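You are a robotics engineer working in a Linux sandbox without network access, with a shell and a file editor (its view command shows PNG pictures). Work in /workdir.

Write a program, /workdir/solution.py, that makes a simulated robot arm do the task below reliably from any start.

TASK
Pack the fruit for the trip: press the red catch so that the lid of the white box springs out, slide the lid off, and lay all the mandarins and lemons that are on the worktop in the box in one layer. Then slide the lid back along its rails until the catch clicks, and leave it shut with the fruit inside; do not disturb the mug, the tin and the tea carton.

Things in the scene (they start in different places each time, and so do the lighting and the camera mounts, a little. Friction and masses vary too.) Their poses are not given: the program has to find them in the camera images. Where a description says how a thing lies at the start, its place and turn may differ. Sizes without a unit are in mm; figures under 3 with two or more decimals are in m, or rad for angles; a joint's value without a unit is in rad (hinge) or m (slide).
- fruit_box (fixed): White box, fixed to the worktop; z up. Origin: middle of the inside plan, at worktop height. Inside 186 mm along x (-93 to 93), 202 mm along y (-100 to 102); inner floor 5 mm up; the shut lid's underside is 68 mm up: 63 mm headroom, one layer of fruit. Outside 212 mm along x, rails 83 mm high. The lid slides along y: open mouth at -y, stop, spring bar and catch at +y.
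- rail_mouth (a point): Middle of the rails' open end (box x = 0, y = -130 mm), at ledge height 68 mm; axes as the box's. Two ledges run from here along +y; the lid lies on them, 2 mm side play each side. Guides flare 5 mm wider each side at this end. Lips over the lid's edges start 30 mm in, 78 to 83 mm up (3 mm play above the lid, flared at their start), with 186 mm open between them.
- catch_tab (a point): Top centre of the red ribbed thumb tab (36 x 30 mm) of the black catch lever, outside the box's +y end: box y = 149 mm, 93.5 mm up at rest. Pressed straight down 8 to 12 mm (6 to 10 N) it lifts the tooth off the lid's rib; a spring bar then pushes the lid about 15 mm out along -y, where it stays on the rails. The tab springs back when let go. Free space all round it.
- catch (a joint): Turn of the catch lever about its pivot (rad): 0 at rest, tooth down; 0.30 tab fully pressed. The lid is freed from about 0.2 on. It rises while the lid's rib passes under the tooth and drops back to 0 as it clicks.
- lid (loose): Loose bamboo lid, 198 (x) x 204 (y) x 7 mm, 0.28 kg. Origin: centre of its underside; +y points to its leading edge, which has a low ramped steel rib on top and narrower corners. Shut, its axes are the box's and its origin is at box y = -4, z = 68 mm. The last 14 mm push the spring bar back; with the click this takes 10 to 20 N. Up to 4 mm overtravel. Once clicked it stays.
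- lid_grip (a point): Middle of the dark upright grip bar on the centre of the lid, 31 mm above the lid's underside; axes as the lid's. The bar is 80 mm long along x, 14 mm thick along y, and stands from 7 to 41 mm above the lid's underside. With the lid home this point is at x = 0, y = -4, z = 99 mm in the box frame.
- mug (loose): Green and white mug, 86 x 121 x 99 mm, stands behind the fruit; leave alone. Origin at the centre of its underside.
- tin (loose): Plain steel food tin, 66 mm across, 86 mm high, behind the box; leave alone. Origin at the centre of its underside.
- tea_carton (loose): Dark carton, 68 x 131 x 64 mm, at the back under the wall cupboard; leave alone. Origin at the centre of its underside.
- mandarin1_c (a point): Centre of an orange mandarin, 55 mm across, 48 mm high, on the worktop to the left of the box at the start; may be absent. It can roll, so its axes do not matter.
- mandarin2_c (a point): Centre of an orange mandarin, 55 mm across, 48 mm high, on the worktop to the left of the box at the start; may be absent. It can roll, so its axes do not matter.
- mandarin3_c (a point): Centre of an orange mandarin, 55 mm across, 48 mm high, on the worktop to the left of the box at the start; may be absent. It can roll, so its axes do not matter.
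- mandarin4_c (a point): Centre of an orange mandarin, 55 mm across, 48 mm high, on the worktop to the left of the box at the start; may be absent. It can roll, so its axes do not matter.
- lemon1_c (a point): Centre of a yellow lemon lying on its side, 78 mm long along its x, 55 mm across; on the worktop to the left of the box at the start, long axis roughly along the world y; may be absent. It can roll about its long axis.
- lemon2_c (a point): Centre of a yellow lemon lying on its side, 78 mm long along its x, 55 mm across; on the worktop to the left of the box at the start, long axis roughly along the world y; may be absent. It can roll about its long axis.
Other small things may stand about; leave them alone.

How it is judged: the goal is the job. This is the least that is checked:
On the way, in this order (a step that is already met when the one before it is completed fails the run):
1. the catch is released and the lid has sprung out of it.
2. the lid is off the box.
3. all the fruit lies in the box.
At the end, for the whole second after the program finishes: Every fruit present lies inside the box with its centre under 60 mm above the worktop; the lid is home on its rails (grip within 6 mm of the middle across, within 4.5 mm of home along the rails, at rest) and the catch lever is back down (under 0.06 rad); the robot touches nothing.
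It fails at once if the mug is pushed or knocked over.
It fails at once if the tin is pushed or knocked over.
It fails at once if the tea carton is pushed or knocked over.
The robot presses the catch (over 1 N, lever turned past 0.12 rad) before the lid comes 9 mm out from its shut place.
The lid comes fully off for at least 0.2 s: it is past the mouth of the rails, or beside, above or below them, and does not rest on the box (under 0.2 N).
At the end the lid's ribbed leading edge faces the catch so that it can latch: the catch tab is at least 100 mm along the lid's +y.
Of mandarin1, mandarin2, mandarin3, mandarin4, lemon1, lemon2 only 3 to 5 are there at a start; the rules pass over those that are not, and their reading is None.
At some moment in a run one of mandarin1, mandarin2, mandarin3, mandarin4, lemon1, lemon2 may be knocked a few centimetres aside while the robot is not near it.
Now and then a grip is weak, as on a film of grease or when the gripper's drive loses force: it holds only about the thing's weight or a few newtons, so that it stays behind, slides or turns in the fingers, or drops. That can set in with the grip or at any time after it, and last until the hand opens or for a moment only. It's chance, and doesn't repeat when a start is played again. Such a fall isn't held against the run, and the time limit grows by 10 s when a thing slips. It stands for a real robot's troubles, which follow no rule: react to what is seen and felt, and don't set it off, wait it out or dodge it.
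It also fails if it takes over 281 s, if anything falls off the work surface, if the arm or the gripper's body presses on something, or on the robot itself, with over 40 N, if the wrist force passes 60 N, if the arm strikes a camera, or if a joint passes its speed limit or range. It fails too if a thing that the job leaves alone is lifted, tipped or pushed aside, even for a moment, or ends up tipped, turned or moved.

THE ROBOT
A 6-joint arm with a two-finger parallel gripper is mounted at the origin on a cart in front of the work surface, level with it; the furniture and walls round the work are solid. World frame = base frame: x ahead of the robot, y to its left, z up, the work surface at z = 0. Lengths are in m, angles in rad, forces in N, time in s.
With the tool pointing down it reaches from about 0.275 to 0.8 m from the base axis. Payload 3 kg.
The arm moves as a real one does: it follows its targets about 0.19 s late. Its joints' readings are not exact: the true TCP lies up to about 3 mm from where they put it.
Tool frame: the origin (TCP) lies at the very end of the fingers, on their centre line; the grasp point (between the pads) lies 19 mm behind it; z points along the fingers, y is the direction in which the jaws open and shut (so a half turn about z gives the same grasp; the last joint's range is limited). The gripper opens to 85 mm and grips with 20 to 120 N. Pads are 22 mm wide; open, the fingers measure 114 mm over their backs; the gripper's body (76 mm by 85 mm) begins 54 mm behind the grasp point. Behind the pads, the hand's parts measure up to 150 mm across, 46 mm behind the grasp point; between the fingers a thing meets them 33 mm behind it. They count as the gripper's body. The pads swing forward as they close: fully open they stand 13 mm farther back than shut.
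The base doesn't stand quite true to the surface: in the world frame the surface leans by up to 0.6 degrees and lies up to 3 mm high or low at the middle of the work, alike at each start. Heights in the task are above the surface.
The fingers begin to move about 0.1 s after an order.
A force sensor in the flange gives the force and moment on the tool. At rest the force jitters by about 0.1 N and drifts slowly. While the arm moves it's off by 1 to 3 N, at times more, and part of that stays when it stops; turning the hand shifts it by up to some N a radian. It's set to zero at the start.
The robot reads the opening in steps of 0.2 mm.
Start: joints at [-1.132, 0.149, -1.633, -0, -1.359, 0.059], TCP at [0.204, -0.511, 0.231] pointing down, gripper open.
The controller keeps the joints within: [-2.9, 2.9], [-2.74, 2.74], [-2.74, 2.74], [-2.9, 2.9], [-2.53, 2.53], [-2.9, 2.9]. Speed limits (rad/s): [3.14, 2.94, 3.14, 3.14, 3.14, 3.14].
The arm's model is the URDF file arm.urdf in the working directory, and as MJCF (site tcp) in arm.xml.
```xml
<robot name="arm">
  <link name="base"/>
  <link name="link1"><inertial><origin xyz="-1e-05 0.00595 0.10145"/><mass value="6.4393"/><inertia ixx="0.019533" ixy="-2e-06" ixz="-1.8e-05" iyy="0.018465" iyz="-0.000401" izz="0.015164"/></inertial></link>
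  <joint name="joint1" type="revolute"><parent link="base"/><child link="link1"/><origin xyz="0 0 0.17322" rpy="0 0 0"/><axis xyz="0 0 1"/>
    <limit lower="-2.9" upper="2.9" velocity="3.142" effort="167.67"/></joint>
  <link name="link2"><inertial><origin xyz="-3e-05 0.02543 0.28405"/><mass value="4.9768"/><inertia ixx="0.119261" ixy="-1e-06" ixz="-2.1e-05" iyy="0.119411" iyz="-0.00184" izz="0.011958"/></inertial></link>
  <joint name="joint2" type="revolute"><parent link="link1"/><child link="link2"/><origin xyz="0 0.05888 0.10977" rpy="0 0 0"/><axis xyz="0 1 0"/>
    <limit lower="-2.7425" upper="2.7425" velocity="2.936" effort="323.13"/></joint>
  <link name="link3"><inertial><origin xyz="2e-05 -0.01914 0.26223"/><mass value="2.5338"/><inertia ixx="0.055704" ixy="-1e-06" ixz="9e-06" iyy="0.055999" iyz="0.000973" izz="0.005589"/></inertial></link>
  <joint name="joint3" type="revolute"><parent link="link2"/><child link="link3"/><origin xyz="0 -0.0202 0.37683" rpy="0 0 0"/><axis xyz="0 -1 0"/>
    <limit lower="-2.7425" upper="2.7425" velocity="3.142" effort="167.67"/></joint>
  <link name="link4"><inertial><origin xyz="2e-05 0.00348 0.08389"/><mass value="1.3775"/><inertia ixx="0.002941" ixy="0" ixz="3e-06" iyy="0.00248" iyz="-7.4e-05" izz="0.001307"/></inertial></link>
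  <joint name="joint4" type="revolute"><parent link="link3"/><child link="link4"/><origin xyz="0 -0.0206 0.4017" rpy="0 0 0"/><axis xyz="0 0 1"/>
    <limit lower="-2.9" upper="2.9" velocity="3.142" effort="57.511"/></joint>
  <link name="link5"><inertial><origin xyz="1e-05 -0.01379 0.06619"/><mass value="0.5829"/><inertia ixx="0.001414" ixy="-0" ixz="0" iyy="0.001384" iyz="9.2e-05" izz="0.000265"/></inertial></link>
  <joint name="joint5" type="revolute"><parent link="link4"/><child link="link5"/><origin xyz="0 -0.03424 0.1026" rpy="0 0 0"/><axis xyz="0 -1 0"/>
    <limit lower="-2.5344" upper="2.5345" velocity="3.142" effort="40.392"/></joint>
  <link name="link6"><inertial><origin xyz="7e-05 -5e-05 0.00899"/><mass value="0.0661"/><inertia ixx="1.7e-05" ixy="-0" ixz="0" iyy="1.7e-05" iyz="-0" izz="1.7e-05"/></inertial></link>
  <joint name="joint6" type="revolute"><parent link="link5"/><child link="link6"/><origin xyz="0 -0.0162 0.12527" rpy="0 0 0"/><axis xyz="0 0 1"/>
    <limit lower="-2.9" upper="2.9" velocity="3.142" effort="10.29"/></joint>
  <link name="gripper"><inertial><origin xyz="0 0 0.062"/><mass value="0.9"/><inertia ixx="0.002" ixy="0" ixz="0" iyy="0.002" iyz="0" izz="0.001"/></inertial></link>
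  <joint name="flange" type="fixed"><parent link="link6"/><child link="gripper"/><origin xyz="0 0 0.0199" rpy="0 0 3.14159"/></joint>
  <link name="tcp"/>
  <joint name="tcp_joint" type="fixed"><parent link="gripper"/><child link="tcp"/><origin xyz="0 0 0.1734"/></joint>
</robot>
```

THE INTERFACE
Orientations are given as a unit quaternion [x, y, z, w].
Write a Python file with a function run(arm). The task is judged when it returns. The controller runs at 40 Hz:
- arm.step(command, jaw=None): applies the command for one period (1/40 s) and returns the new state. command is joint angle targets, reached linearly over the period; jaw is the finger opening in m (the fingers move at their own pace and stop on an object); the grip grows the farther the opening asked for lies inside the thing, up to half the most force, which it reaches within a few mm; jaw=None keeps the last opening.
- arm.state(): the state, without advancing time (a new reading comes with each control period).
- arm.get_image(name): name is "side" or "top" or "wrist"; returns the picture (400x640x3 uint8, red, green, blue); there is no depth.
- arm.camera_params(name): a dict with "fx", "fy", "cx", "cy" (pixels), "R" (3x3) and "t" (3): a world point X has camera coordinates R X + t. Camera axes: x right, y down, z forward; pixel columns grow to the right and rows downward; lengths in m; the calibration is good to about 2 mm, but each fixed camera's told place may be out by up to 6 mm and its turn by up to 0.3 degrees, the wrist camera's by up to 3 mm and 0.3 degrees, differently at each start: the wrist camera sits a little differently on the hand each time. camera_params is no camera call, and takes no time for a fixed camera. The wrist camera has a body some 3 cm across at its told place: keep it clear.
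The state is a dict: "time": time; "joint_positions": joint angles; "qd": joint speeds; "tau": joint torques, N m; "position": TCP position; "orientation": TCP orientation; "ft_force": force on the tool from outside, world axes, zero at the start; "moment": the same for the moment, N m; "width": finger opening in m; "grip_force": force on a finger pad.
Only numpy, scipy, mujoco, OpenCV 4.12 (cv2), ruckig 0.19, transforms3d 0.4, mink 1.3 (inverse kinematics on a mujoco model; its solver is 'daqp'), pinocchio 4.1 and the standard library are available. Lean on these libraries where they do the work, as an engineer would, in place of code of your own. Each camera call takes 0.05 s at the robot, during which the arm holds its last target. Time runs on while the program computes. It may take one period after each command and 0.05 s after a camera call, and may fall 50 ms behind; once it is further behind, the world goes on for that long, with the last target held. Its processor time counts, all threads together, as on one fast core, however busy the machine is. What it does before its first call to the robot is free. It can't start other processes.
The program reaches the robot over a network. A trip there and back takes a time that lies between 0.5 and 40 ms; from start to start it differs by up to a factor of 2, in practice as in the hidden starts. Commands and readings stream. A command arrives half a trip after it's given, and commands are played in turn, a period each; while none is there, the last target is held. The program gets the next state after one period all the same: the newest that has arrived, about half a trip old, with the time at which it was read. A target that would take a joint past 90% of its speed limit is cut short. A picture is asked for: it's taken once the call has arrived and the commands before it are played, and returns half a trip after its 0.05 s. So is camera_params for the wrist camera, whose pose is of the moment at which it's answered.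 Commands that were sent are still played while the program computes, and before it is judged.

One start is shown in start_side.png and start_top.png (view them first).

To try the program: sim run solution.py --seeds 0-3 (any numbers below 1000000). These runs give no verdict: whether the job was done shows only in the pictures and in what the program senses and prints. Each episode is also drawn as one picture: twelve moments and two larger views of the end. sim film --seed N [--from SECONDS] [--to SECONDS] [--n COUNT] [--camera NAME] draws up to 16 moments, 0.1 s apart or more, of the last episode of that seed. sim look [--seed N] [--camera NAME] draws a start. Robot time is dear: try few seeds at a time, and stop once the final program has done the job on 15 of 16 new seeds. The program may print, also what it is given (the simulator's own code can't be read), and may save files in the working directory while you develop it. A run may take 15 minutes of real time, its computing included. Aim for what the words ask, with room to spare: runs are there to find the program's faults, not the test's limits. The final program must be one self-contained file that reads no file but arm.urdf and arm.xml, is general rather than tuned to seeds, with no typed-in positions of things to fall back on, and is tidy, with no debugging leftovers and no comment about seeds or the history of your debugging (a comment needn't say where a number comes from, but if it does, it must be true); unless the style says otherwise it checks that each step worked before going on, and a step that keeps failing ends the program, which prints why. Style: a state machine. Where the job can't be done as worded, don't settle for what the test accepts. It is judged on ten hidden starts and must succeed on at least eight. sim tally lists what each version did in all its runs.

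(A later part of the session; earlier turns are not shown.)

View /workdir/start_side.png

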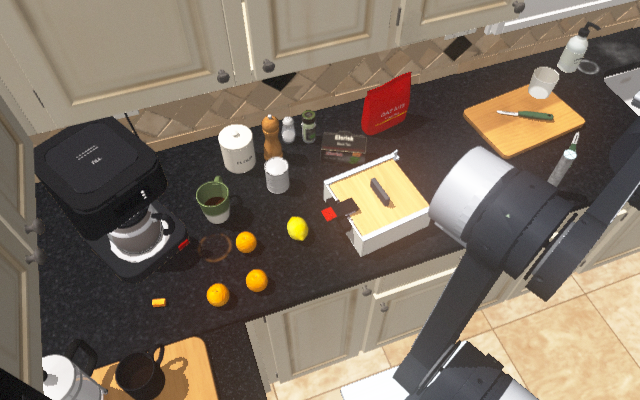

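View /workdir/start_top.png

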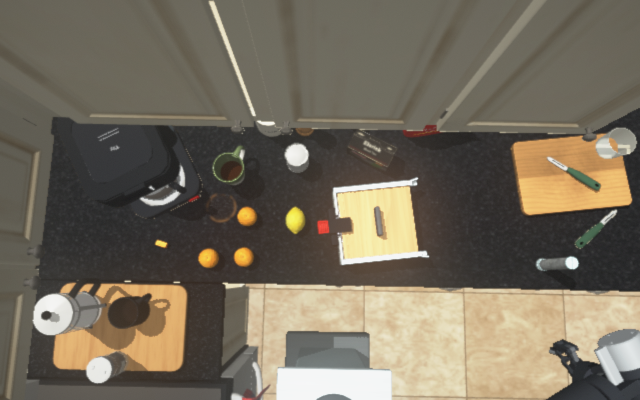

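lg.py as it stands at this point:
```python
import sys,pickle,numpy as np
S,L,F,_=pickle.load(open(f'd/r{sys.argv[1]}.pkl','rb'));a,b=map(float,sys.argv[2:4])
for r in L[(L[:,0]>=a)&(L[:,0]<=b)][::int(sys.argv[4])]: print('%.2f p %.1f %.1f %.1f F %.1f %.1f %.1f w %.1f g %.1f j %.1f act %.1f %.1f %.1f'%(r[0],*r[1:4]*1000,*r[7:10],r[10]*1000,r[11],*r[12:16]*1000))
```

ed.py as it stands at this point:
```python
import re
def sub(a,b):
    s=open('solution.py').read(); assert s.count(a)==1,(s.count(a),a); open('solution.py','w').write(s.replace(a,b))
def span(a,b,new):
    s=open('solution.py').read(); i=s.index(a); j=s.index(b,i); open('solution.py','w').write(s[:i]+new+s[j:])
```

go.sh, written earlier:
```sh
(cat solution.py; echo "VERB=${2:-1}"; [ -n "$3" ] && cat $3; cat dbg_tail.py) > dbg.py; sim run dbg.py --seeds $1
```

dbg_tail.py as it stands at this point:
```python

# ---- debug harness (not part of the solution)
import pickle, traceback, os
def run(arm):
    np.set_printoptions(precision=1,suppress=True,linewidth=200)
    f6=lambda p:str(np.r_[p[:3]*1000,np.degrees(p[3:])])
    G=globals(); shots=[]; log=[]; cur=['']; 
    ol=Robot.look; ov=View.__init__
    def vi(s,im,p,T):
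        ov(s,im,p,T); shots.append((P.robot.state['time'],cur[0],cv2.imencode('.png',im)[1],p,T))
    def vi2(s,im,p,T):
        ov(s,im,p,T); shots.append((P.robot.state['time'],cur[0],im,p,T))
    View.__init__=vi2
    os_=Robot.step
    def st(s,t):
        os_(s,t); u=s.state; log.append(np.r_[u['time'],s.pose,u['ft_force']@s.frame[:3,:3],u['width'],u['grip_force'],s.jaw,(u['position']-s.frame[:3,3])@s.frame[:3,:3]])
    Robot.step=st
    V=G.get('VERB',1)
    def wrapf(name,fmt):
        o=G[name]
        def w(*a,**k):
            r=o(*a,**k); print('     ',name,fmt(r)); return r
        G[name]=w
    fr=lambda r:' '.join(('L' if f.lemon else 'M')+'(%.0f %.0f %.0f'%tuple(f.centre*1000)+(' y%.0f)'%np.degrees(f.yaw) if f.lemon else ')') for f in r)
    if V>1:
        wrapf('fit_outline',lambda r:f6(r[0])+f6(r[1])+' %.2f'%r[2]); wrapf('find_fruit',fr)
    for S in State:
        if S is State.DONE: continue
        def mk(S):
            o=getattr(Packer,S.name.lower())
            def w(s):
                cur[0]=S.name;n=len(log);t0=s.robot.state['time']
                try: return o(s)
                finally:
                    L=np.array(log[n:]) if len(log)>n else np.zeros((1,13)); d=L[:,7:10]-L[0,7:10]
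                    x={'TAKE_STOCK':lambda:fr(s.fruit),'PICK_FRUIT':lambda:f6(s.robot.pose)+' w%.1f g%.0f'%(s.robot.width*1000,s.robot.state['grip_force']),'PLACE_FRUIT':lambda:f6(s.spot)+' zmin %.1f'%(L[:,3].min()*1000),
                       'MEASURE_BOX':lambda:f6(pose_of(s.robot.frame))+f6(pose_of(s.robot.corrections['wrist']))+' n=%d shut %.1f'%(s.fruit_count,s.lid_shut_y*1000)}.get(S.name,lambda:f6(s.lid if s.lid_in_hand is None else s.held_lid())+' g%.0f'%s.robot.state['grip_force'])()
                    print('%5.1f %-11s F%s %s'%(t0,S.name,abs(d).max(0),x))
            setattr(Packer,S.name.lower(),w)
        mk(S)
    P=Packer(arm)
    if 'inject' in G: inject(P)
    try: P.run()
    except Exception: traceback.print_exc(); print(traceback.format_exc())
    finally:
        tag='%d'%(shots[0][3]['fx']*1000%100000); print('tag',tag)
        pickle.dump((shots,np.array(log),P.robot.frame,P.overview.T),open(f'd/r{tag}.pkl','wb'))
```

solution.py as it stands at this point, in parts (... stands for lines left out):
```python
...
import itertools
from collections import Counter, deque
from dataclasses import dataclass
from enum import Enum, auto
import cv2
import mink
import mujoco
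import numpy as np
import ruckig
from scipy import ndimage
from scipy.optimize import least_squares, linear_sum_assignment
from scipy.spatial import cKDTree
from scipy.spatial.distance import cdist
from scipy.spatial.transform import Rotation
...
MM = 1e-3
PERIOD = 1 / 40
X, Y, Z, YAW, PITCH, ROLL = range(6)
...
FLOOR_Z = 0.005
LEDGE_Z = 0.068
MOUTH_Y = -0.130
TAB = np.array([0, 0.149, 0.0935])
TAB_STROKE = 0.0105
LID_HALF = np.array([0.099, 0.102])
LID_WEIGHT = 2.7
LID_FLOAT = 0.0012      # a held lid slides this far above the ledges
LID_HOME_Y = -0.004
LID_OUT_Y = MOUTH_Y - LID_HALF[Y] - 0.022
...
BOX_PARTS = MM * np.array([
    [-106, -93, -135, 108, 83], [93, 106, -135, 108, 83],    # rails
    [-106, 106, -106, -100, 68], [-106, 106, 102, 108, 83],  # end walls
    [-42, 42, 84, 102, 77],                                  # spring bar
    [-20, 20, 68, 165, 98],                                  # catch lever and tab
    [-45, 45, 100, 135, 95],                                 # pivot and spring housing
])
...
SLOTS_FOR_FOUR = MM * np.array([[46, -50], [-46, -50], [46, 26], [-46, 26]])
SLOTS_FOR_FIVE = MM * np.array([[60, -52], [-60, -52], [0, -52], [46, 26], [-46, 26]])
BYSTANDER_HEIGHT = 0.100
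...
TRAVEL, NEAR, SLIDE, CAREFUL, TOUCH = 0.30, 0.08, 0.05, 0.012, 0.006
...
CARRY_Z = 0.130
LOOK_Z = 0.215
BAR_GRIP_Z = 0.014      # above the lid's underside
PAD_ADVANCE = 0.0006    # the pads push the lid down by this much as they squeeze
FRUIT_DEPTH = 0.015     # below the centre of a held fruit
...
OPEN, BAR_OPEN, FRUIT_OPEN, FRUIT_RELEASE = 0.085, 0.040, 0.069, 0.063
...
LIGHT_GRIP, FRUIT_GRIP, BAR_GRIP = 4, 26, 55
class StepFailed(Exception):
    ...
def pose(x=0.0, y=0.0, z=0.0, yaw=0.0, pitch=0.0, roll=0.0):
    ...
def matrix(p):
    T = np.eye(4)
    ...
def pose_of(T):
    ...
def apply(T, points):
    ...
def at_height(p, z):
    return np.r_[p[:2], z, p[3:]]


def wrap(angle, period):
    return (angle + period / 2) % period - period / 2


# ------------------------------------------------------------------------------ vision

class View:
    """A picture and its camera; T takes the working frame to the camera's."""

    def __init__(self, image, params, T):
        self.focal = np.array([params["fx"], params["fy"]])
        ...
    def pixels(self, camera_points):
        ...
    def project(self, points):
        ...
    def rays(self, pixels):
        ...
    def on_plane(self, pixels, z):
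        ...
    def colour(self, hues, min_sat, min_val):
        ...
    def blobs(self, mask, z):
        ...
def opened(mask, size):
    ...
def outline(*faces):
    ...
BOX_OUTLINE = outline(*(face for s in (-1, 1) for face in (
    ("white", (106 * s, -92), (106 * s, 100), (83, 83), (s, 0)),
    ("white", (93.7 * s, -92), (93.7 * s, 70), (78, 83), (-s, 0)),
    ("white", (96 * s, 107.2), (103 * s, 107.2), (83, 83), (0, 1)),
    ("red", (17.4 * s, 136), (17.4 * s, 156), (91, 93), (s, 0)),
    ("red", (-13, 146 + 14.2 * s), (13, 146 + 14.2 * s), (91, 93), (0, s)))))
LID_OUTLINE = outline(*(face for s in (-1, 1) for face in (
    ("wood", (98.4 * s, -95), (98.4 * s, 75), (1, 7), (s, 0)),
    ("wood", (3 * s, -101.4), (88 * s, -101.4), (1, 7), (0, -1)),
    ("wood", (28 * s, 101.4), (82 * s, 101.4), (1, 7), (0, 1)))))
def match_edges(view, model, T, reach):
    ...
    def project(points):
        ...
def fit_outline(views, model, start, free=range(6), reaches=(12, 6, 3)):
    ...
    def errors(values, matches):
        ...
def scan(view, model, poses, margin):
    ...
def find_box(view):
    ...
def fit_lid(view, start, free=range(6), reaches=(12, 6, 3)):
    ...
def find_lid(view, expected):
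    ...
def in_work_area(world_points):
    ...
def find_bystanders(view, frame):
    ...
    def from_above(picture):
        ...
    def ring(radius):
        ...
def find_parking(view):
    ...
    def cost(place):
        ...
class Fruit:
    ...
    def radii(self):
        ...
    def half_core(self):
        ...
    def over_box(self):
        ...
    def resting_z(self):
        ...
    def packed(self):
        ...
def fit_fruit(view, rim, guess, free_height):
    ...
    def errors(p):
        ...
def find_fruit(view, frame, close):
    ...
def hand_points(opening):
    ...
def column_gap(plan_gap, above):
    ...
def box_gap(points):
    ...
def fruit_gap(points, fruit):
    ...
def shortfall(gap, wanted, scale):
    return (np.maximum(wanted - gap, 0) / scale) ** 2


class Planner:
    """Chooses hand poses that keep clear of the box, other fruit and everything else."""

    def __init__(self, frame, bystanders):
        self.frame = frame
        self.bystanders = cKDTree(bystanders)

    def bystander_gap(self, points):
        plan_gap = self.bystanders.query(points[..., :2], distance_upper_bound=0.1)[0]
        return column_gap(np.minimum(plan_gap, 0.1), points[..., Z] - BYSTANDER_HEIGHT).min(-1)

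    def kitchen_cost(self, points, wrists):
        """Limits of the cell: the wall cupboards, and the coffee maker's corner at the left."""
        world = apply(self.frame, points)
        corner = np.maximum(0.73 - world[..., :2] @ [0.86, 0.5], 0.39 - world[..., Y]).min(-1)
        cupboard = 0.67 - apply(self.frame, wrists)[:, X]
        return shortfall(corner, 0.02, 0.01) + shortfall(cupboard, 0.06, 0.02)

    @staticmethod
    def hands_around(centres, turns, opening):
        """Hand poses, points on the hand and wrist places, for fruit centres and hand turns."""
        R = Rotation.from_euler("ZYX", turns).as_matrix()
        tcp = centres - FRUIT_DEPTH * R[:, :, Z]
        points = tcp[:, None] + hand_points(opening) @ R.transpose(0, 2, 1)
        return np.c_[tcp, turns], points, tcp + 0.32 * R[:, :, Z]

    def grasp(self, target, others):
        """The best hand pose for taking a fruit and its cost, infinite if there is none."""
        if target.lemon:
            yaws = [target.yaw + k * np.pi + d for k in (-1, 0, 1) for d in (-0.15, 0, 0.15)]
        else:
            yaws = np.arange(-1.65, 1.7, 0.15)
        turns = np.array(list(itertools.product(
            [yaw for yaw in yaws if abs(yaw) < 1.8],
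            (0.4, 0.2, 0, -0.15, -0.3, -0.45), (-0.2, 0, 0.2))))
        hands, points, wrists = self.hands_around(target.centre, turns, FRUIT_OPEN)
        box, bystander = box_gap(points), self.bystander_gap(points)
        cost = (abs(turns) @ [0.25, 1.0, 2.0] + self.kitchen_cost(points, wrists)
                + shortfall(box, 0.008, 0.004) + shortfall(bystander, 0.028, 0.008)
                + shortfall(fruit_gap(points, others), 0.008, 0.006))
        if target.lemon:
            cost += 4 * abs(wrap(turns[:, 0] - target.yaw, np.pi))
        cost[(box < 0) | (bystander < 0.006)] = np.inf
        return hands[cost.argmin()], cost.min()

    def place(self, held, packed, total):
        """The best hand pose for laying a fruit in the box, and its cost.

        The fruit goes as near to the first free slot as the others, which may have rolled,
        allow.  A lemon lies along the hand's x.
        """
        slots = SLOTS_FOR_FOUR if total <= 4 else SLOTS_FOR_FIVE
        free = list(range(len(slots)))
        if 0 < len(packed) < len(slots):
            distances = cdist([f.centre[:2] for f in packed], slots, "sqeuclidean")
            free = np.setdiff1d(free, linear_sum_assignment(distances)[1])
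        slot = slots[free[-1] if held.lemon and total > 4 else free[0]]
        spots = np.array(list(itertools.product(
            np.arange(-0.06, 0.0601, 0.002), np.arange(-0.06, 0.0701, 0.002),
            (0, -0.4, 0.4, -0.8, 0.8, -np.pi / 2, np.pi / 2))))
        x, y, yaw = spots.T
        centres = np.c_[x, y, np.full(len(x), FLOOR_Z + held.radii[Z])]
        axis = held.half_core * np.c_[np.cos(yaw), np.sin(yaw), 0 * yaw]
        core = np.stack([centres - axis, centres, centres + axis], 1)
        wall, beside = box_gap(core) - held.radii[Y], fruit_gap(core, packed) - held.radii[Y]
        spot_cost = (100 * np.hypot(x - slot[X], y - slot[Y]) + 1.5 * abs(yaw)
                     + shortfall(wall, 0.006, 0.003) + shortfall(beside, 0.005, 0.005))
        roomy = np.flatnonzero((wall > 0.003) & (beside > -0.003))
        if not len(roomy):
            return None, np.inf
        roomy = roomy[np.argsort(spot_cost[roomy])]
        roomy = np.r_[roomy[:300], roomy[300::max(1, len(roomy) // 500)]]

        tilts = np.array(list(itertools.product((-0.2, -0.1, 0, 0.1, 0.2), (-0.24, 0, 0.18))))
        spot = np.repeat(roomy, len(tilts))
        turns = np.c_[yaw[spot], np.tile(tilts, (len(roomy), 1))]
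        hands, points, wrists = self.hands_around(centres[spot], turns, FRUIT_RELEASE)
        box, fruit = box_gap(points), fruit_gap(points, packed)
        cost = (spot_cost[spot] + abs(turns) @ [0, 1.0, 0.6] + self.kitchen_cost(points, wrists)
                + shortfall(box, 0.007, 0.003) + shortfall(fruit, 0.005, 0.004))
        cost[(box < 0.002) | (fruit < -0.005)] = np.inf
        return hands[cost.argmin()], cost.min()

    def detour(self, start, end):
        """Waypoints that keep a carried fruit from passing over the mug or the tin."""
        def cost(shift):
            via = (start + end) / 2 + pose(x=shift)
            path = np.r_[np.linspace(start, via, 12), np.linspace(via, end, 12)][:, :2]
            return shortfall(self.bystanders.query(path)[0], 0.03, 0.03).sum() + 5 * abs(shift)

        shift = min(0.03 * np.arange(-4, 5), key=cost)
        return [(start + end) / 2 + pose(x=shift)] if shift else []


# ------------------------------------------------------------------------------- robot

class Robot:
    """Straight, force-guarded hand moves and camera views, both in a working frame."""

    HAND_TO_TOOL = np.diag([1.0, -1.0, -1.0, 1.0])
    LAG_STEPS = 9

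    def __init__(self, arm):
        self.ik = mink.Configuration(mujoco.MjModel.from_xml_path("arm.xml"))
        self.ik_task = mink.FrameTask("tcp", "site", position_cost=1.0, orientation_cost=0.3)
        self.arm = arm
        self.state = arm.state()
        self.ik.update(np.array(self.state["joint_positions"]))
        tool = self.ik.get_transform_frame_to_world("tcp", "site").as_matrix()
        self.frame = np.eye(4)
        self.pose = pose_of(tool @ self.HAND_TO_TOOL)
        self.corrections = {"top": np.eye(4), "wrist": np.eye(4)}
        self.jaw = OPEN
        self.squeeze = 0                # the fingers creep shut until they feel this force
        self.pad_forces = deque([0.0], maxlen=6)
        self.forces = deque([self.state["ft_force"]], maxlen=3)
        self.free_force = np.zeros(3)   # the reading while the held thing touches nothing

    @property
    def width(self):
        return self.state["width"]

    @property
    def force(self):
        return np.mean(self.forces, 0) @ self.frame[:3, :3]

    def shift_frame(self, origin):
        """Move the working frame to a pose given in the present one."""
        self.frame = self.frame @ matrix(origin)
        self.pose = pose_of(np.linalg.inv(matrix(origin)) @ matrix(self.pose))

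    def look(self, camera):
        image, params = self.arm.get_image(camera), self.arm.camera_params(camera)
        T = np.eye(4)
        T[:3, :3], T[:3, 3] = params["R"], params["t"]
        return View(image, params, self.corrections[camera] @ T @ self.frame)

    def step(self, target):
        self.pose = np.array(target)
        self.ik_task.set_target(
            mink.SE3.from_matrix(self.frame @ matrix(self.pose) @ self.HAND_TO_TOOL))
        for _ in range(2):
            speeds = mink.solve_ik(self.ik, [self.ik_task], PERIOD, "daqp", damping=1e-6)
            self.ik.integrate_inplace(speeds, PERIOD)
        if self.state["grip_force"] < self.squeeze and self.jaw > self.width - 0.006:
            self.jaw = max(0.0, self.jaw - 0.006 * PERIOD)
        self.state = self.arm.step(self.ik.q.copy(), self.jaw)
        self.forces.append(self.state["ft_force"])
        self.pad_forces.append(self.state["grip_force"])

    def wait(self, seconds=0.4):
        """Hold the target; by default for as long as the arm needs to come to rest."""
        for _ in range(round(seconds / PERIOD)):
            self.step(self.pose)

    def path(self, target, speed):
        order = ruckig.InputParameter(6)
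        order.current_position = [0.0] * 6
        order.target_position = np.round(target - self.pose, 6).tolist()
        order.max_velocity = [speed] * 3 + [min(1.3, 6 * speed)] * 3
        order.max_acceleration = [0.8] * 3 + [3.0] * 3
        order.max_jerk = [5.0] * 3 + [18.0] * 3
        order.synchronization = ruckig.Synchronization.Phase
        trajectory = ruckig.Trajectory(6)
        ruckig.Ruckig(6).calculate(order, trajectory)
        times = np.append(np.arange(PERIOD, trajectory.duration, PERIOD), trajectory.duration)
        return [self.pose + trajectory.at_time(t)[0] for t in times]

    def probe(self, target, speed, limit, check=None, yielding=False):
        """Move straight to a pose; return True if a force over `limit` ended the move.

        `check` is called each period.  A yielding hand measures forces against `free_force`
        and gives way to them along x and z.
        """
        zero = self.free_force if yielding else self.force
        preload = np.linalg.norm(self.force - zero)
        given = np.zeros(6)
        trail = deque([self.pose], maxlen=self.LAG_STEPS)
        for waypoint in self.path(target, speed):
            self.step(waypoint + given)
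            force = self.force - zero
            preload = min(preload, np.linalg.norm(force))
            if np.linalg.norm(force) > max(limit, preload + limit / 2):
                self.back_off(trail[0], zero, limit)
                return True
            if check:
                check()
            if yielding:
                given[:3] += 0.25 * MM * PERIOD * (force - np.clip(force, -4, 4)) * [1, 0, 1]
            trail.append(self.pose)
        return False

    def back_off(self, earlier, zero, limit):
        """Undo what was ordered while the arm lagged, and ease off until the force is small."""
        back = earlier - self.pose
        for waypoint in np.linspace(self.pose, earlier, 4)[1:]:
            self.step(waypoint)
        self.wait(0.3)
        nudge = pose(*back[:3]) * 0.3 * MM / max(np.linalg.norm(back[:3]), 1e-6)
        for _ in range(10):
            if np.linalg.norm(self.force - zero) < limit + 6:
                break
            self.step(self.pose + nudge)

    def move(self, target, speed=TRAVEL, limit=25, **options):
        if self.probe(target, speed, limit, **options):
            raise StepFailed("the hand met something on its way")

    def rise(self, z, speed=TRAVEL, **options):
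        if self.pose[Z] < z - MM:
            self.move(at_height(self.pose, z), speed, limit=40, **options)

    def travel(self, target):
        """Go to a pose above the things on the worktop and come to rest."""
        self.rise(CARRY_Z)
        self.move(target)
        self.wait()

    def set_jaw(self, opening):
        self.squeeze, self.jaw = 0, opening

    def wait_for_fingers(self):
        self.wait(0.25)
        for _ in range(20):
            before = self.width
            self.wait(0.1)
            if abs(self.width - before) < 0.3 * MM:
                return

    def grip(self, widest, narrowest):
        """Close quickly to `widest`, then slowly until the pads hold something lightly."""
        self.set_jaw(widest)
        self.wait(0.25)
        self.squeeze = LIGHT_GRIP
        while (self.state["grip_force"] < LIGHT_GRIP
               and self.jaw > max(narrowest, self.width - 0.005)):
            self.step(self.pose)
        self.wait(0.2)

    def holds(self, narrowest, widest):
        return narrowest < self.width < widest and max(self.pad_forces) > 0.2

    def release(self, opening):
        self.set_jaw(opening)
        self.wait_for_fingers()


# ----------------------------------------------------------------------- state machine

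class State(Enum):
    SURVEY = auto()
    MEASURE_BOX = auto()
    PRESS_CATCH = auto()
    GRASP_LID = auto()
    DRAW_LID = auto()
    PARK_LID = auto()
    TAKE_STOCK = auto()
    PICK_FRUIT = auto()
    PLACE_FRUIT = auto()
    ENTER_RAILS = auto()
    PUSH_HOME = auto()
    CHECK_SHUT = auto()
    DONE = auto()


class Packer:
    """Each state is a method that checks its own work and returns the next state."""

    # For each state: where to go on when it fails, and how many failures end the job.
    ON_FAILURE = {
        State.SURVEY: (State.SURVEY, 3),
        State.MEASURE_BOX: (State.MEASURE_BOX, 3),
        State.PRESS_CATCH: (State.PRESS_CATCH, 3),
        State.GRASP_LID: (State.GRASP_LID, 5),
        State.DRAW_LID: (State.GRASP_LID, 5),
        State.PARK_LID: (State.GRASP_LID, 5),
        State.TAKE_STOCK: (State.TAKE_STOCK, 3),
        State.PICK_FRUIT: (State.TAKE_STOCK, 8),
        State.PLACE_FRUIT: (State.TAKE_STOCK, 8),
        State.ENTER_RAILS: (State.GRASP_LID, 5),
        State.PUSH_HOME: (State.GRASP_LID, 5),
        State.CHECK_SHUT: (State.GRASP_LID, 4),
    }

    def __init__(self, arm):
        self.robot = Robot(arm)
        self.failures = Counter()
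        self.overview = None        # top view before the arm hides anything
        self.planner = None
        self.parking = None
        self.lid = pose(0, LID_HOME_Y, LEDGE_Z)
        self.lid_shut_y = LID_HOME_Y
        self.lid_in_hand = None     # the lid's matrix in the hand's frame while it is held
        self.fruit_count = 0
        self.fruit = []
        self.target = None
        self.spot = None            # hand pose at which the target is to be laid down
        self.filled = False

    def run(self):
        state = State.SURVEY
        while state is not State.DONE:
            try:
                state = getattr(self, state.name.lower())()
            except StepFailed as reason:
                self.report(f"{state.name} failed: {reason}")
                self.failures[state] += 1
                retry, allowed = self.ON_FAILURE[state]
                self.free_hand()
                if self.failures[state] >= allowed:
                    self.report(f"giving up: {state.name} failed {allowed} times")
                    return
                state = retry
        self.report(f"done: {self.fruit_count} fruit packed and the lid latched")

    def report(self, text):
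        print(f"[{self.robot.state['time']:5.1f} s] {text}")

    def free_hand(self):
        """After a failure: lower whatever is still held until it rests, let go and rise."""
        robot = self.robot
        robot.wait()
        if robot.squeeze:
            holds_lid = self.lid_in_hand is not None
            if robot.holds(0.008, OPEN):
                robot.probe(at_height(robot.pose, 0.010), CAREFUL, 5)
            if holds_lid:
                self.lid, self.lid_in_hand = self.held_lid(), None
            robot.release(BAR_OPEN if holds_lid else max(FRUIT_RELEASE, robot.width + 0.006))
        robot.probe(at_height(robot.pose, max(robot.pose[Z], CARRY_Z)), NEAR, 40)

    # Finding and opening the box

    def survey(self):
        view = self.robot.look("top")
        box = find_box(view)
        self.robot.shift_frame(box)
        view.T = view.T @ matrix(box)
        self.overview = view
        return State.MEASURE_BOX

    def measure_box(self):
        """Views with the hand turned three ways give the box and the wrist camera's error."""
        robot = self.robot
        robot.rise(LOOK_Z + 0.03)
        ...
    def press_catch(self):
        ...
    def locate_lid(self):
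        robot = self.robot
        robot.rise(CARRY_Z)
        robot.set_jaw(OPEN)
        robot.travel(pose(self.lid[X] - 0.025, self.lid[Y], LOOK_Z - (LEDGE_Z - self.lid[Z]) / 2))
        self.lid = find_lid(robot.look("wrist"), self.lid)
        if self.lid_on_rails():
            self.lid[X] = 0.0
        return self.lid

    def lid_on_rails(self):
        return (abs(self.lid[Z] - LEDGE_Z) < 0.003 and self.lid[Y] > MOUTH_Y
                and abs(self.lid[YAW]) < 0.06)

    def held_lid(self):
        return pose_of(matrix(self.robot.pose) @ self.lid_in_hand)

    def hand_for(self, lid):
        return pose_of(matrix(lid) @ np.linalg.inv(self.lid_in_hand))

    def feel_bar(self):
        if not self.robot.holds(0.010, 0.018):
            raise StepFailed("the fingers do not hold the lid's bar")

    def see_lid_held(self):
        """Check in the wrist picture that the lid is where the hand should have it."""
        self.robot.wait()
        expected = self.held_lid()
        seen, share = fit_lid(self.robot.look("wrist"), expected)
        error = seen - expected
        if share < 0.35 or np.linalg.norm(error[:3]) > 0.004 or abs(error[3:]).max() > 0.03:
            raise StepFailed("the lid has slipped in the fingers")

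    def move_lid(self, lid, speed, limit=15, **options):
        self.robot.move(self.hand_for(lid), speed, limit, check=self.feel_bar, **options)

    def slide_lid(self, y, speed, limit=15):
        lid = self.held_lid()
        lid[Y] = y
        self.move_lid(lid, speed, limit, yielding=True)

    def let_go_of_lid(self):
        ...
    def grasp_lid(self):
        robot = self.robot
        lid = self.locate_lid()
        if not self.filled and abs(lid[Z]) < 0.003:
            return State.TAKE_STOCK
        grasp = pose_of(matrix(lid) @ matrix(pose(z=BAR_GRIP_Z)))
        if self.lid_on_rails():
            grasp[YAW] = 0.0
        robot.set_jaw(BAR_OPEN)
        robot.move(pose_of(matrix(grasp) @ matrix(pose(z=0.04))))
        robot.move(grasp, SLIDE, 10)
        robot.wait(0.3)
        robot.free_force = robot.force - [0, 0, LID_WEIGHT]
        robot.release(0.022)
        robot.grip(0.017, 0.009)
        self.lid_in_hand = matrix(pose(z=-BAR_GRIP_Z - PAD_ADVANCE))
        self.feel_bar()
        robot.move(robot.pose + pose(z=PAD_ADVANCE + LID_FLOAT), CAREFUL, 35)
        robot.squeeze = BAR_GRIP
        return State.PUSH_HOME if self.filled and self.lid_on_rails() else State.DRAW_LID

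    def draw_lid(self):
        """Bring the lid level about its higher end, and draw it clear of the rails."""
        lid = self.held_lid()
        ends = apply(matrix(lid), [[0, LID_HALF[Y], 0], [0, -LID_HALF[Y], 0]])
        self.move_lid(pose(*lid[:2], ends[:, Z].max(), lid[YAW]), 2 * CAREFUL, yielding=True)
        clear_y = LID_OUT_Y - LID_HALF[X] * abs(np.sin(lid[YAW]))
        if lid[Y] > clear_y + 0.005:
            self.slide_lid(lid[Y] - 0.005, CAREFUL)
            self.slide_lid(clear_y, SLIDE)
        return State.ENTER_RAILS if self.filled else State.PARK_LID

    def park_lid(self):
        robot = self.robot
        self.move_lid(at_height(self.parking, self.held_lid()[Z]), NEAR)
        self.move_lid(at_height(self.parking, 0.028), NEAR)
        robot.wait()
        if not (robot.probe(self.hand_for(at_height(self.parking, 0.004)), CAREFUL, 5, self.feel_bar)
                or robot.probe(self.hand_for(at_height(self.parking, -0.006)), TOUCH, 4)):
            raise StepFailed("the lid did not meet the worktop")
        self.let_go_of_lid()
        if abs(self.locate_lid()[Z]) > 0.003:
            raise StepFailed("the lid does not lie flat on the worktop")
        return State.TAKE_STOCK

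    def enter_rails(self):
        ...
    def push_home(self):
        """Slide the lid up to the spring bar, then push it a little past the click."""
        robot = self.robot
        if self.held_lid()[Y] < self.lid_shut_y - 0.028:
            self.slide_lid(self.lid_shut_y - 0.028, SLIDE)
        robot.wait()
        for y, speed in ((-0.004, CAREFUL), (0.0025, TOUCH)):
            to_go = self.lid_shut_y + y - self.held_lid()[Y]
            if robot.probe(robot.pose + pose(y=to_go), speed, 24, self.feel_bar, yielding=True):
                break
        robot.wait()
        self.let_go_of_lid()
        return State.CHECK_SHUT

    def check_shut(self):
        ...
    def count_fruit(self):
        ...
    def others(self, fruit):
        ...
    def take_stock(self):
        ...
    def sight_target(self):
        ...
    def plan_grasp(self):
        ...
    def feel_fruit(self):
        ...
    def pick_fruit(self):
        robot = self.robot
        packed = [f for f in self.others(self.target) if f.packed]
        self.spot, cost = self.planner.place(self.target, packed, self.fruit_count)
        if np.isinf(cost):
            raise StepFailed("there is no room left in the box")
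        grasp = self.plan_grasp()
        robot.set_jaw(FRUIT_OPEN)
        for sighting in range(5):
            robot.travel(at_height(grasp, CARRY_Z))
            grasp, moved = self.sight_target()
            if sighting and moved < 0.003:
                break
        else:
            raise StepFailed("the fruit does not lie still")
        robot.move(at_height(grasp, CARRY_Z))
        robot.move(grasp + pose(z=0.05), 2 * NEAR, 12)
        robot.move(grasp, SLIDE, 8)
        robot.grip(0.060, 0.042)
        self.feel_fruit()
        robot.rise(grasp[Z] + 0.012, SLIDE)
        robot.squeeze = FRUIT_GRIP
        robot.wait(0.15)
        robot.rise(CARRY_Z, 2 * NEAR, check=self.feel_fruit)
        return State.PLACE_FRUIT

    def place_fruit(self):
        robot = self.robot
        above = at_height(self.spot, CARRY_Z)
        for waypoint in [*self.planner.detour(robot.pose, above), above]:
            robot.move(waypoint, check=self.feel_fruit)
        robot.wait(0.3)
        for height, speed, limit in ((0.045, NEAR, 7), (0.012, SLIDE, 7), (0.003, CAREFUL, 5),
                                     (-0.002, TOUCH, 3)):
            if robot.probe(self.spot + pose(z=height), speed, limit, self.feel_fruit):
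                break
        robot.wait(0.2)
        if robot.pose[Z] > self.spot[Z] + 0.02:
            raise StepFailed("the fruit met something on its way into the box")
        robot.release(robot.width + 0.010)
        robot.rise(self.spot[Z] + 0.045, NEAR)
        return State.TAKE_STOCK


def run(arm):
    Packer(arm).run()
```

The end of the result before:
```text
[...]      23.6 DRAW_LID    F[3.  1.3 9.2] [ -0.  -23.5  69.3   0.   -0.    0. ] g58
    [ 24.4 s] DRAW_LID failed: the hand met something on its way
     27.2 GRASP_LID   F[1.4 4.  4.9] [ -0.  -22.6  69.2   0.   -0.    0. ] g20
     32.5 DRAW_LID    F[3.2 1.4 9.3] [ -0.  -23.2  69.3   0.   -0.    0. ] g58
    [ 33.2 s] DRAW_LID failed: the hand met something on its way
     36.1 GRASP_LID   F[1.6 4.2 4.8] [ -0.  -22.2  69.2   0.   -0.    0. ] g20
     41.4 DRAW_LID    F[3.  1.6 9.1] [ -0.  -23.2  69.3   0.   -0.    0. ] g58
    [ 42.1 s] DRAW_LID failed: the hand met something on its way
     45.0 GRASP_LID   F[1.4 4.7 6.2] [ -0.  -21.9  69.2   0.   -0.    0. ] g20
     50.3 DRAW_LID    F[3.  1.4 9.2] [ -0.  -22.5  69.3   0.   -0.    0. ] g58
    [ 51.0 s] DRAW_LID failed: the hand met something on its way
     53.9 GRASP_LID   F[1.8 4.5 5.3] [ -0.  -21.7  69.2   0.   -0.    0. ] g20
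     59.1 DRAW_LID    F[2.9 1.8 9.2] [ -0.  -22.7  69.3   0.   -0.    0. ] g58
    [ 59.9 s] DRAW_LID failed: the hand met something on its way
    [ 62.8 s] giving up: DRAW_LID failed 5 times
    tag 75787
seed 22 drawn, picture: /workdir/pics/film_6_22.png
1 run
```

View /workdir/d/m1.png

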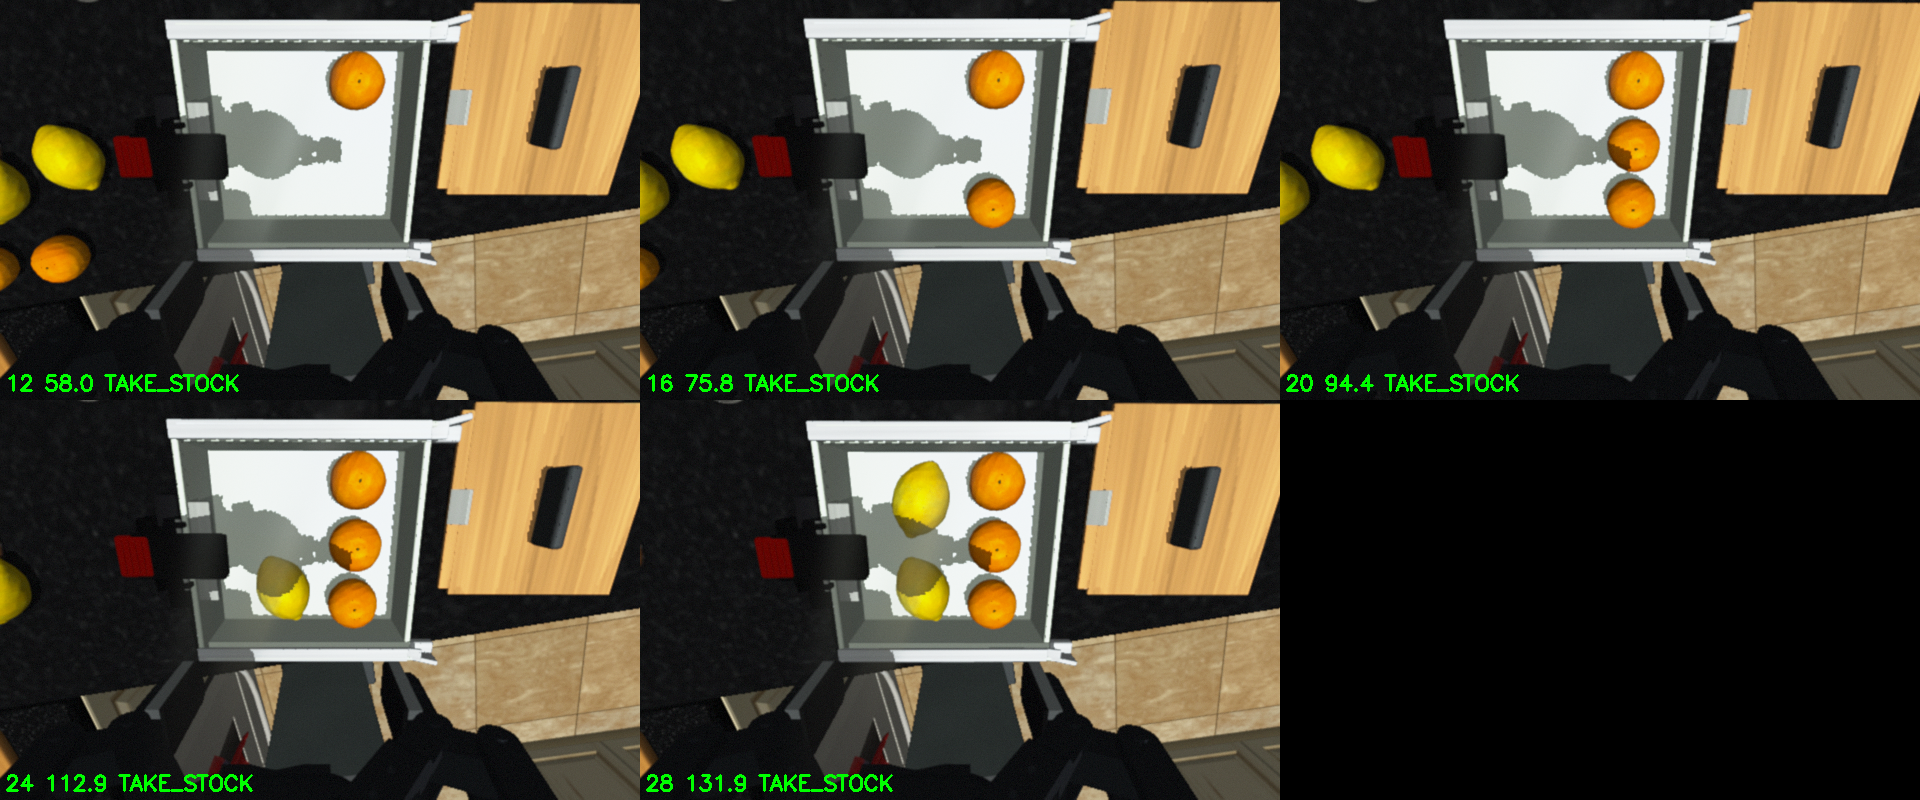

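```bash
cd /workdir; python3 lg.py 75787 21 26.5 5; sed -i "s/tag='%d'%(shots\[0\]\[3\]\['fx'\]\*1000%100000)/tag='%d'%(shots[0][3]['t'][0]*1e7%10000)/" dbg_tail.py
```

```text
21.01 p -0.0 -22.6 103.3 F 1.1 -0.5 0.3 w 39.9 g 0.0 j 40.0 act 0.1 -22.9 113.2
21.13 p -0.0 -22.6 97.0 F 1.7 -0.5 0.3 w 39.9 g 0.0 j 40.0 act -0.0 -22.8 106.8
21.26 p -0.0 -22.6 90.8 F 1.8 -0.8 0.1 w 39.9 g 0.0 j 40.0 act -0.0 -22.8 100.5
21.38 p -0.0 -22.6 84.6 F 1.6 -0.8 0.9 w 39.9 g 0.0 j 40.0 act -0.0 -22.9 94.3
21.51 p -0.0 -22.6 82.0 F 1.5 -0.9 0.2 w 39.9 g 0.0 j 40.0 act -0.1 -22.9 88.1
21.63 p -0.0 -22.6 82.0 F 1.4 -0.6 0.3 w 39.9 g 0.0 j 40.0 act -0.2 -22.8 83.8
21.76 p -0.0 -22.6 82.0 F 1.6 -0.7 0.3 w 39.9 g 0.0 j 40.0 act -0.1 -22.8 82.5
21.88 p -0.0 -22.6 82.0 F 1.6 -0.6 0.4 w 39.9 g 0.0 j 22.0 act 0.0 -22.9 82.4
22.01 p -0.0 -22.6 82.0 F 1.6 -0.6 0.3 w 31.5 g 0.0 j 22.0 act 0.0 -22.9 82.2
22.13 p -0.0 -22.6 82.0 F 1.5 -0.6 0.4 w 22.0 g 0.0 j 22.0 act -0.0 -22.9 82.1
22.26 p -0.0 -22.6 82.0 F 1.5 -0.7 0.2 w 22.0 g 0.0 j 22.0 act -0.0 -22.9 82.1
22.38 p -0.0 -22.6 82.0 F 1.6 -0.6 0.1 w 22.0 g 0.0 j 17.0 act 0.0 -22.5 82.0
22.51 p -0.0 -22.6 82.0 F 1.5 -0.6 0.3 w 17.0 g 0.0 j 17.0 act 0.0 -22.4 82.0
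22.63 p -0.0 -22.6 82.0 F 1.3 -0.8 0.2 w 17.0 g 0.0 j 16.4 act 0.0 -22.4 82.0
22.76 p -0.0 -22.6 82.0 F 1.6 -0.7 0.3 w 16.3 g 0.0 j 15.6 act 0.0 -22.4 82.0
22.88 p -0.0 -22.6 82.0 F 1.6 -0.5 0.3 w 15.5 g 0.0 j 14.9 act 0.0 -22.4 82.0
23.01 p -0.0 -22.6 82.0 F 1.6 -3.2 0.2 w 14.8 g 1.2 j 14.1 act 0.0 -22.5 82.0
23.13 p -0.0 -22.6 82.0 F 1.8 -4.2 0.3 w 14.1 g 1.8 j 13.4 act 0.0 -22.5 82.0
23.26 p -0.0 -22.6 82.0 F 0.2 -4.5 4.3 w 13.6 g 19.3 j 13.2 act 0.1 -22.5 82.1
23.38 p -0.0 -22.6 82.0 F 0.2 -4.2 5.0 w 13.6 g 19.9 j 13.2 act 0.1 -22.5 82.0
23.51 p -0.0 -22.6 83.2 F 0.3 -4.4 5.2 w 13.6 g 19.9 j 13.2 act 0.1 -22.5 82.0
23.63 p -0.0 -22.6 83.8 F 0.3 -4.3 5.2 w 13.6 g 19.9 j 13.1 act 0.1 -22.5 82.0
23.76 p -0.0 -23.5 83.9 F -0.1 -4.1 6.5 w 13.6 g 27.3 j 12.3 act 0.1 -22.5 82.1
23.88 p -0.0 -25.0 84.1 F -1.7 -3.4 11.3 w 13.1 g 47.0 j 11.6 act 0.1 -22.5 82.1
24.01 p -0.0 -25.3 84.2 F -2.4 -3.2 14.2 w 13.1 g 58.4 j 11.1 act 0.1 -22.5 82.1
24.13 p -0.0 -23.5 83.9 F -2.5 -3.1 14.1 w 13.1 g 58.4 j 11.1 act 0.1 -22.5 82.1
24.26 p -0.0 -23.5 83.9 F -2.5 -3.3 14.1 w 13.1 g 58.4 j 11.1 act 0.1 -22.5 82.1
24.38 p -0.0 -23.5 83.9 F -2.3 -3.1 14.2 w 13.1 g 58.4 j 11.1 act 0.1 -22.5 82.1
24.51 p -0.0 -23.5 83.9 F -2.6 -3.2 14.1 w 13.1 g 58.4 j 11.1 act 0.1 -22.5 82.1
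24.63 p -0.0 -23.5 83.9 F -2.6 -3.1 14.2 w 13.1 g 58.4 j 11.1 act 0.1 -22.5 82.1
24.76 p -0.0 -23.5 83.9 F -2.6 -3.1 14.1 w 13.1 g 58.4 j 11.1 act 0.1 -22.5 82.1
24.88 p -0.0 -23.5 83.0 F -2.4 -2.8 14.1 w 13.1 g 58.4 j 11.1 act 0.1 -22.5 82.1
25.01 p -0.0 -23.5 81.5 F -2.5 -3.2 14.0 w 13.1 g 58.4 j 11.1 act 0.1 -22.5 82.1
25.13 p -0.0 -23.5 80.0 F -2.5 -2.9 14.2 w 13.1 g 58.4 j 11.1 act 0.1 -22.5 82.1
25.26 p -0.0 -23.5 78.5 F -2.6 -3.1 14.3 w 13.1 g 58.4 j 11.1 act 0.1 -22.5 82.1
25.38 p -0.0 -23.5 80.6 F -6.3 -0.5 36.3 w 13.1 g 61.3 j 11.1 act 0.1 -22.5 82.1
25.51 p -0.0 -23.5 80.6 F -6.4 -0.6 36.1 w 13.1 g 61.3 j 11.1 act 0.1 -22.5 82.1
25.63 p -0.0 -23.5 80.6 F -6.3 -0.7 36.2 w 13.1 g 61.3 j 11.1 act 0.1 -22.5 82.1
25.76 p -0.0 -23.5 81.5 F -6.3 -0.7 36.1 w 13.1 g 61.3 j 11.1 act 0.1 -22.5 82.1
25.88 p -0.0 -23.5 83.0 F -6.1 -0.7 36.1 w 13.1 g 61.3 j 11.1 act 0.1 -22.5 82.1
26.01 p -0.0 -23.5 83.6 F -6.2 -0.6 36.0 w 13.1 g 61.3 j 40.0 act 0.1 -22.5 82.1
26.13 p -0.0 -23.5 83.6 F 0.9 -0.7 -0.4 w 25.1 g 0.0 j 40.0 act -0.1 -22.4 81.6
26.26 p -0.0 -23.5 83.6 F 1.5 -0.8 0.4 w 39.9 g 0.0 j 40.0 act -0.1 -22.4 81.7
26.38 p -0.0 -23.5 83.6 F 1.3 -1.1 0.5 w 39.9 g 0.0 j 40.0 act -0.1 -22.4 81.7
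```

```bash
cd /workdir; python3 - <<'E'
from ed import *
sub('4, 26, 55','4, 26, 36')
sub('''    def shift_frame(self''','''    @property
    def position(self):
        """Where the TCP is; friction in the joints can hold it a few mm from its target."""
        return apply(np.linalg.inv(self.frame), self.state["position"])

    @property
    def grip_is_weak(self):
        return self.jaw < self.width - 0.004 and max(self.pad_forces) < 15

    def shift_frame(self''')
span('    def free_hand(self)','    # Finding and opening','''    def free_hand(self):
        """After a failure: bring whatever is still held to rest, let go and rise."""
        robot = self.robot
        robot.wait()
        if self.lid_in_hand is not None:
            lid = self.held_lid()
            if robot.holds(0.008, 0.03) and not on_rails(lid) and lid[Z] > 0.005:
                clear = lid + pose(y=min(0, LID_OUT_Y - lid[Y]))
                for goal, speed in ((clear, 2 * CAREFUL), (at_height(self.parking, lid[Z]), SLIDE)):
                    if robot.probe(self.hand_for(goal), speed, 20):
                        break
                else:
                    self.lower_lid()
            self.lid, self.lid_in_hand = self.held_lid(), None
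            robot.release(BAR_OPEN)
        elif robot.squeeze:
            if robot.holds(0.03, OPEN) and robot.pose[Z] > 0.025:
                robot.probe(at_height(robot.pose, 0.012), CAREFUL, 4)
            robot.release(max(FRUIT_RELEASE, min(OPEN, robot.width + 0.008)))
        robot.probe(at_height(robot.pose, max(robot.pose[Z], CARRY_Z)), NEAR, 40)

''')
span('    def lid_on_rails','    def held_lid','')
s=open('solution.py').read().replace('self.lid_on_rails()','on_rails(self.lid)');open('solution.py','w').write(s)
sub('''        if on_rails(self.lid):
            self.lid[X] = 0.0
''','')
sub('''# ------------------------------------------------------------------------------ vision''','''def on_rails(lid):
    """Whether a lid at this pose stays on the rails by itself."""
    return abs(lid[Z] - LEDGE_Z) < 0.005 and lid[Y] > MOUTH_Y + 0.015 and abs(lid[YAW]) < 0.06


# ------------------------------------------------------------------------------ vision''')
sub('''            raise StepFailed("the fingers do not hold the lid's bar")
''','''            raise StepFailed("the fingers do not hold the lid's bar")
        if self.robot.grip_is_weak:
            lid = self.held_lid()
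            if on_rails(lid - pose(y=0.01)) or (self.filled and lid[Y] < MOUTH_Y - LID_HALF[Y]):
                raise StepFailed("the grip on the lid has gone weak")
''')
sub('def move_lid(self, lid, speed, limit=15,','def move_lid(self, lid, speed, limit=18,')
sub('def slide_lid(self, y, speed, limit=15)','def slide_lid(self, y, speed, limit=18)')
sub('''        self.move_lid(pose(*lid[:2], ends[:, Z].max(), lid[YAW]), 2 * CAREFUL, yielding=True)
''','''        level = pose(*lid[:2], max(ends[:, Z].max(), 0.008), lid[YAW])
        self.move_lid(level, 2 * CAREFUL, 25, yielding=True)
''')
sub('self.slide_lid(lid[Y] - 0.005, CAREFUL)','self.slide_lid(lid[Y] - 0.008, CAREFUL, 25)')
span('    def park_lid','        self.let_go_of_lid()','''    def lower_lid(self):
        """Lower the held lid onto its parking place.  Returns whether it touched down."""
        for z, speed in ((0.028, NEAR), (0.005, CAREFUL), (-0.006, TOUCH)):
            if z < self.held_lid()[Z] and self.robot.probe(
                    self.hand_for(at_height(self.parking, z)), speed, 8 if speed == NEAR else 4.5):
                return True
        return False

    def park_lid(self):
        self.move_lid(at_height(self.parking, self.held_lid()[Z]), NEAR)
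        if not self.lower_lid():
            raise StepFailed("the lid did not meet the worktop")
''')
span('''        if self.held_lid()[Y] < self.lid_shut_y - 0.028''','        self.let_go_of_lid()','''        if self.held_lid()[Y] < self.lid_shut_y - 0.028:
            self.slide_lid(self.lid_shut_y - 0.028, SLIDE, 22)
        for y, speed in ((-0.005, CAREFUL), (0.0035, TOUCH)):
            to_go = self.lid_shut_y + y - self.held_lid()[Y]
            if to_go > 0 and robot.probe(robot.pose + pose(y=to_go), speed, 30, self.feel_bar, True):
                break
        robot.wait()
''')
span('''        robot.rise(CARRY_Z, 2 * NEAR, check=self.feel_fruit)''','def run(arm)','''        robot.rise(CARRY_Z, 2 * NEAR, check=self.feel_fruit)
        self.source = grasp
        if robot.grip_is_weak:
            self.lay_fruit(grasp)
            raise StepFailed("the grip on the fruit has gone weak")
        return State.PLACE_FRUIT

    def lay_fruit(self, spot):
        """Carry the fruit over a spot and lower it until it touches.  If it gets there, let go."""
        robot = self.robot
        robot.rise(CARRY_Z, NEAR, check=self.feel_fruit)
        above = at_height(spot, CARRY_Z)
        for waypoint in [*self.planner.detour(robot.pose, above), above]:
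            robot.move(waypoint, check=self.feel_fruit)
        robot.wait(0.3)
        for height, speed, limit in ((0.045, NEAR, 7), (0.014, SLIDE, 7), (0.005, CAREFUL, 4),
                                     (-0.002, TOUCH, 3)):
            if robot.probe(spot + pose(z=height), speed, limit, self.feel_fruit):
                break
        if robot.pose[Z] > spot[Z] + 0.02:
            return False
        robot.wait(0.15)
        robot.release(robot.width + 0.010)
        robot.rise(spot[Z] + 0.045, NEAR)
        return True

    def place_fruit(self):
        if not self.lay_fruit(self.spot):
            self.lay_fruit(self.source)
            raise StepFailed("the fruit met something on its way into the box")
        return State.TAKE_STOCK


''')
sub("        self.spot = None            # hand pose at which the target is to be laid down\n","        self.source = None          # hand pose at which the target was picked up\n        self.spot = None            # hand pose at which it is to be laid down\n")
E
bash go.sh 22 1
```

```text
seed 22: ran (98.83 s, 2.77 s of it while the program computed)
  peaks (forces smoothed over 0.04 s; joint_speed as a share of its limit): {'wrist_N': 14.64, 'joint_speed': 0.41}
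  printed:
      0.0 SURVEY      F[0. 0. 0.] [ 0. -4. 68.  0.  0.  0.] g0
      0.0 MEASURE_BOX F[3.5 1.7 1.2] [ 531.1 -129.9    1.5    3.1    0.3    0.4][0.1 0.3 0.1 0.  0.1 0.1] n=4 shut -4.5
      9.7 PRESS_CATCH F[4.  3.5 4.5] [  0.  -22.7  68.    0.    0.    0. ] g0
     19.0 GRASP_LID   F[1.3 4.1 5.5] [ -0.  -22.6  69.2  -0.   -0.    0. ] g20
     23.7 DRAW_LID    F[ 2.8  6.9 16.5] [  -0. -254.   70.   -0.   -0.    0.] g55
     29.2 PARK_LID    F[ 2.1  1.4 11.3] [   0.6 -253.4    0.     0.2    0.     0. ] g0
     37.0 TAKE_STOCK  F[1.  1.6 1.6] L(91 358 27 y-6) M(-58 392 24) M(-71 298 24) M(43 286 24)
     38.9 PICK_FRUIT  F[ 4.2  1.5 13.5] [ 42.9 285.5 130.   -0.   -0.    0. ] w48.8 g40
     48.5 PLACE_FRUIT F[1.5 2.1 8.7] [ 46.  -49.6  14.4   0.    0.  -13.8] zmin 15.9
     55.6 TAKE_STOCK  F[1.5 1.  2.6] M(45 -49 29) L(91 358 27 y-6) M(-58 392 24) M(-71 298 24)
     57.7 PICK_FRUIT  F[ 3.6  1.6 14.4] [-70.  297.8 130.   -0.   -0.    0. ] w51.9 g38
     66.6 PLACE_FRUIT F[ 1.7  3.  11.1] [-46.  -49.6  14.4   0.    0.  -13.8] zmin 16.2
     73.8 TAKE_STOCK  F[1.  1.6 1.4] M(46 -50 29) M(-46 -50 29) L(91 358 27 y-6) M(-58 392 24)
     75.9 PICK_FRUIT  F[ 2.6  3.3 14.8] [-56.5 390.3 130.   -0.   -0.    0. ] w51.4 g41
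     85.4 PLACE_FRUIT F[1.6 2.  7.1] [ 51.4  27.4  14.1 -22.9  -5.7   0. ] zmin 13.6
     92.9 TAKE_STOCK  F[1.1 1.4 1.5] M(51 26 29) M(45 -50 29) M(-47 -50 29) L(91 358 27 y-6)
    [ 95.0 s] TAKE_STOCK failed: there is no room for the fingers round the remaining fruit
     95.6 TAKE_STOCK  F[0.2 0.4 0.3] M(51 27 29) M(46 -49 29) M(-46 -49 29) L(91 358 27 y-6)
    [ 96.0 s] TAKE_STOCK failed: there is no room for the fingers round the remaining fruit
     96.5 TAKE_STOCK  F[0.3 0.3 0.4] M(51 27 29) M(46 -50 29) M(-46 -50 29) L(91 358 27 y-6)
    [ 97.0 s] TAKE_STOCK failed: there is no room for the fingers round the remaining fruit
    [ 97.5 s] giving up: TAKE_STOCK failed 3 times
    tag 6416
seed 22 drawn, picture: /workdir/pics/film_7_22.png
1 run
```

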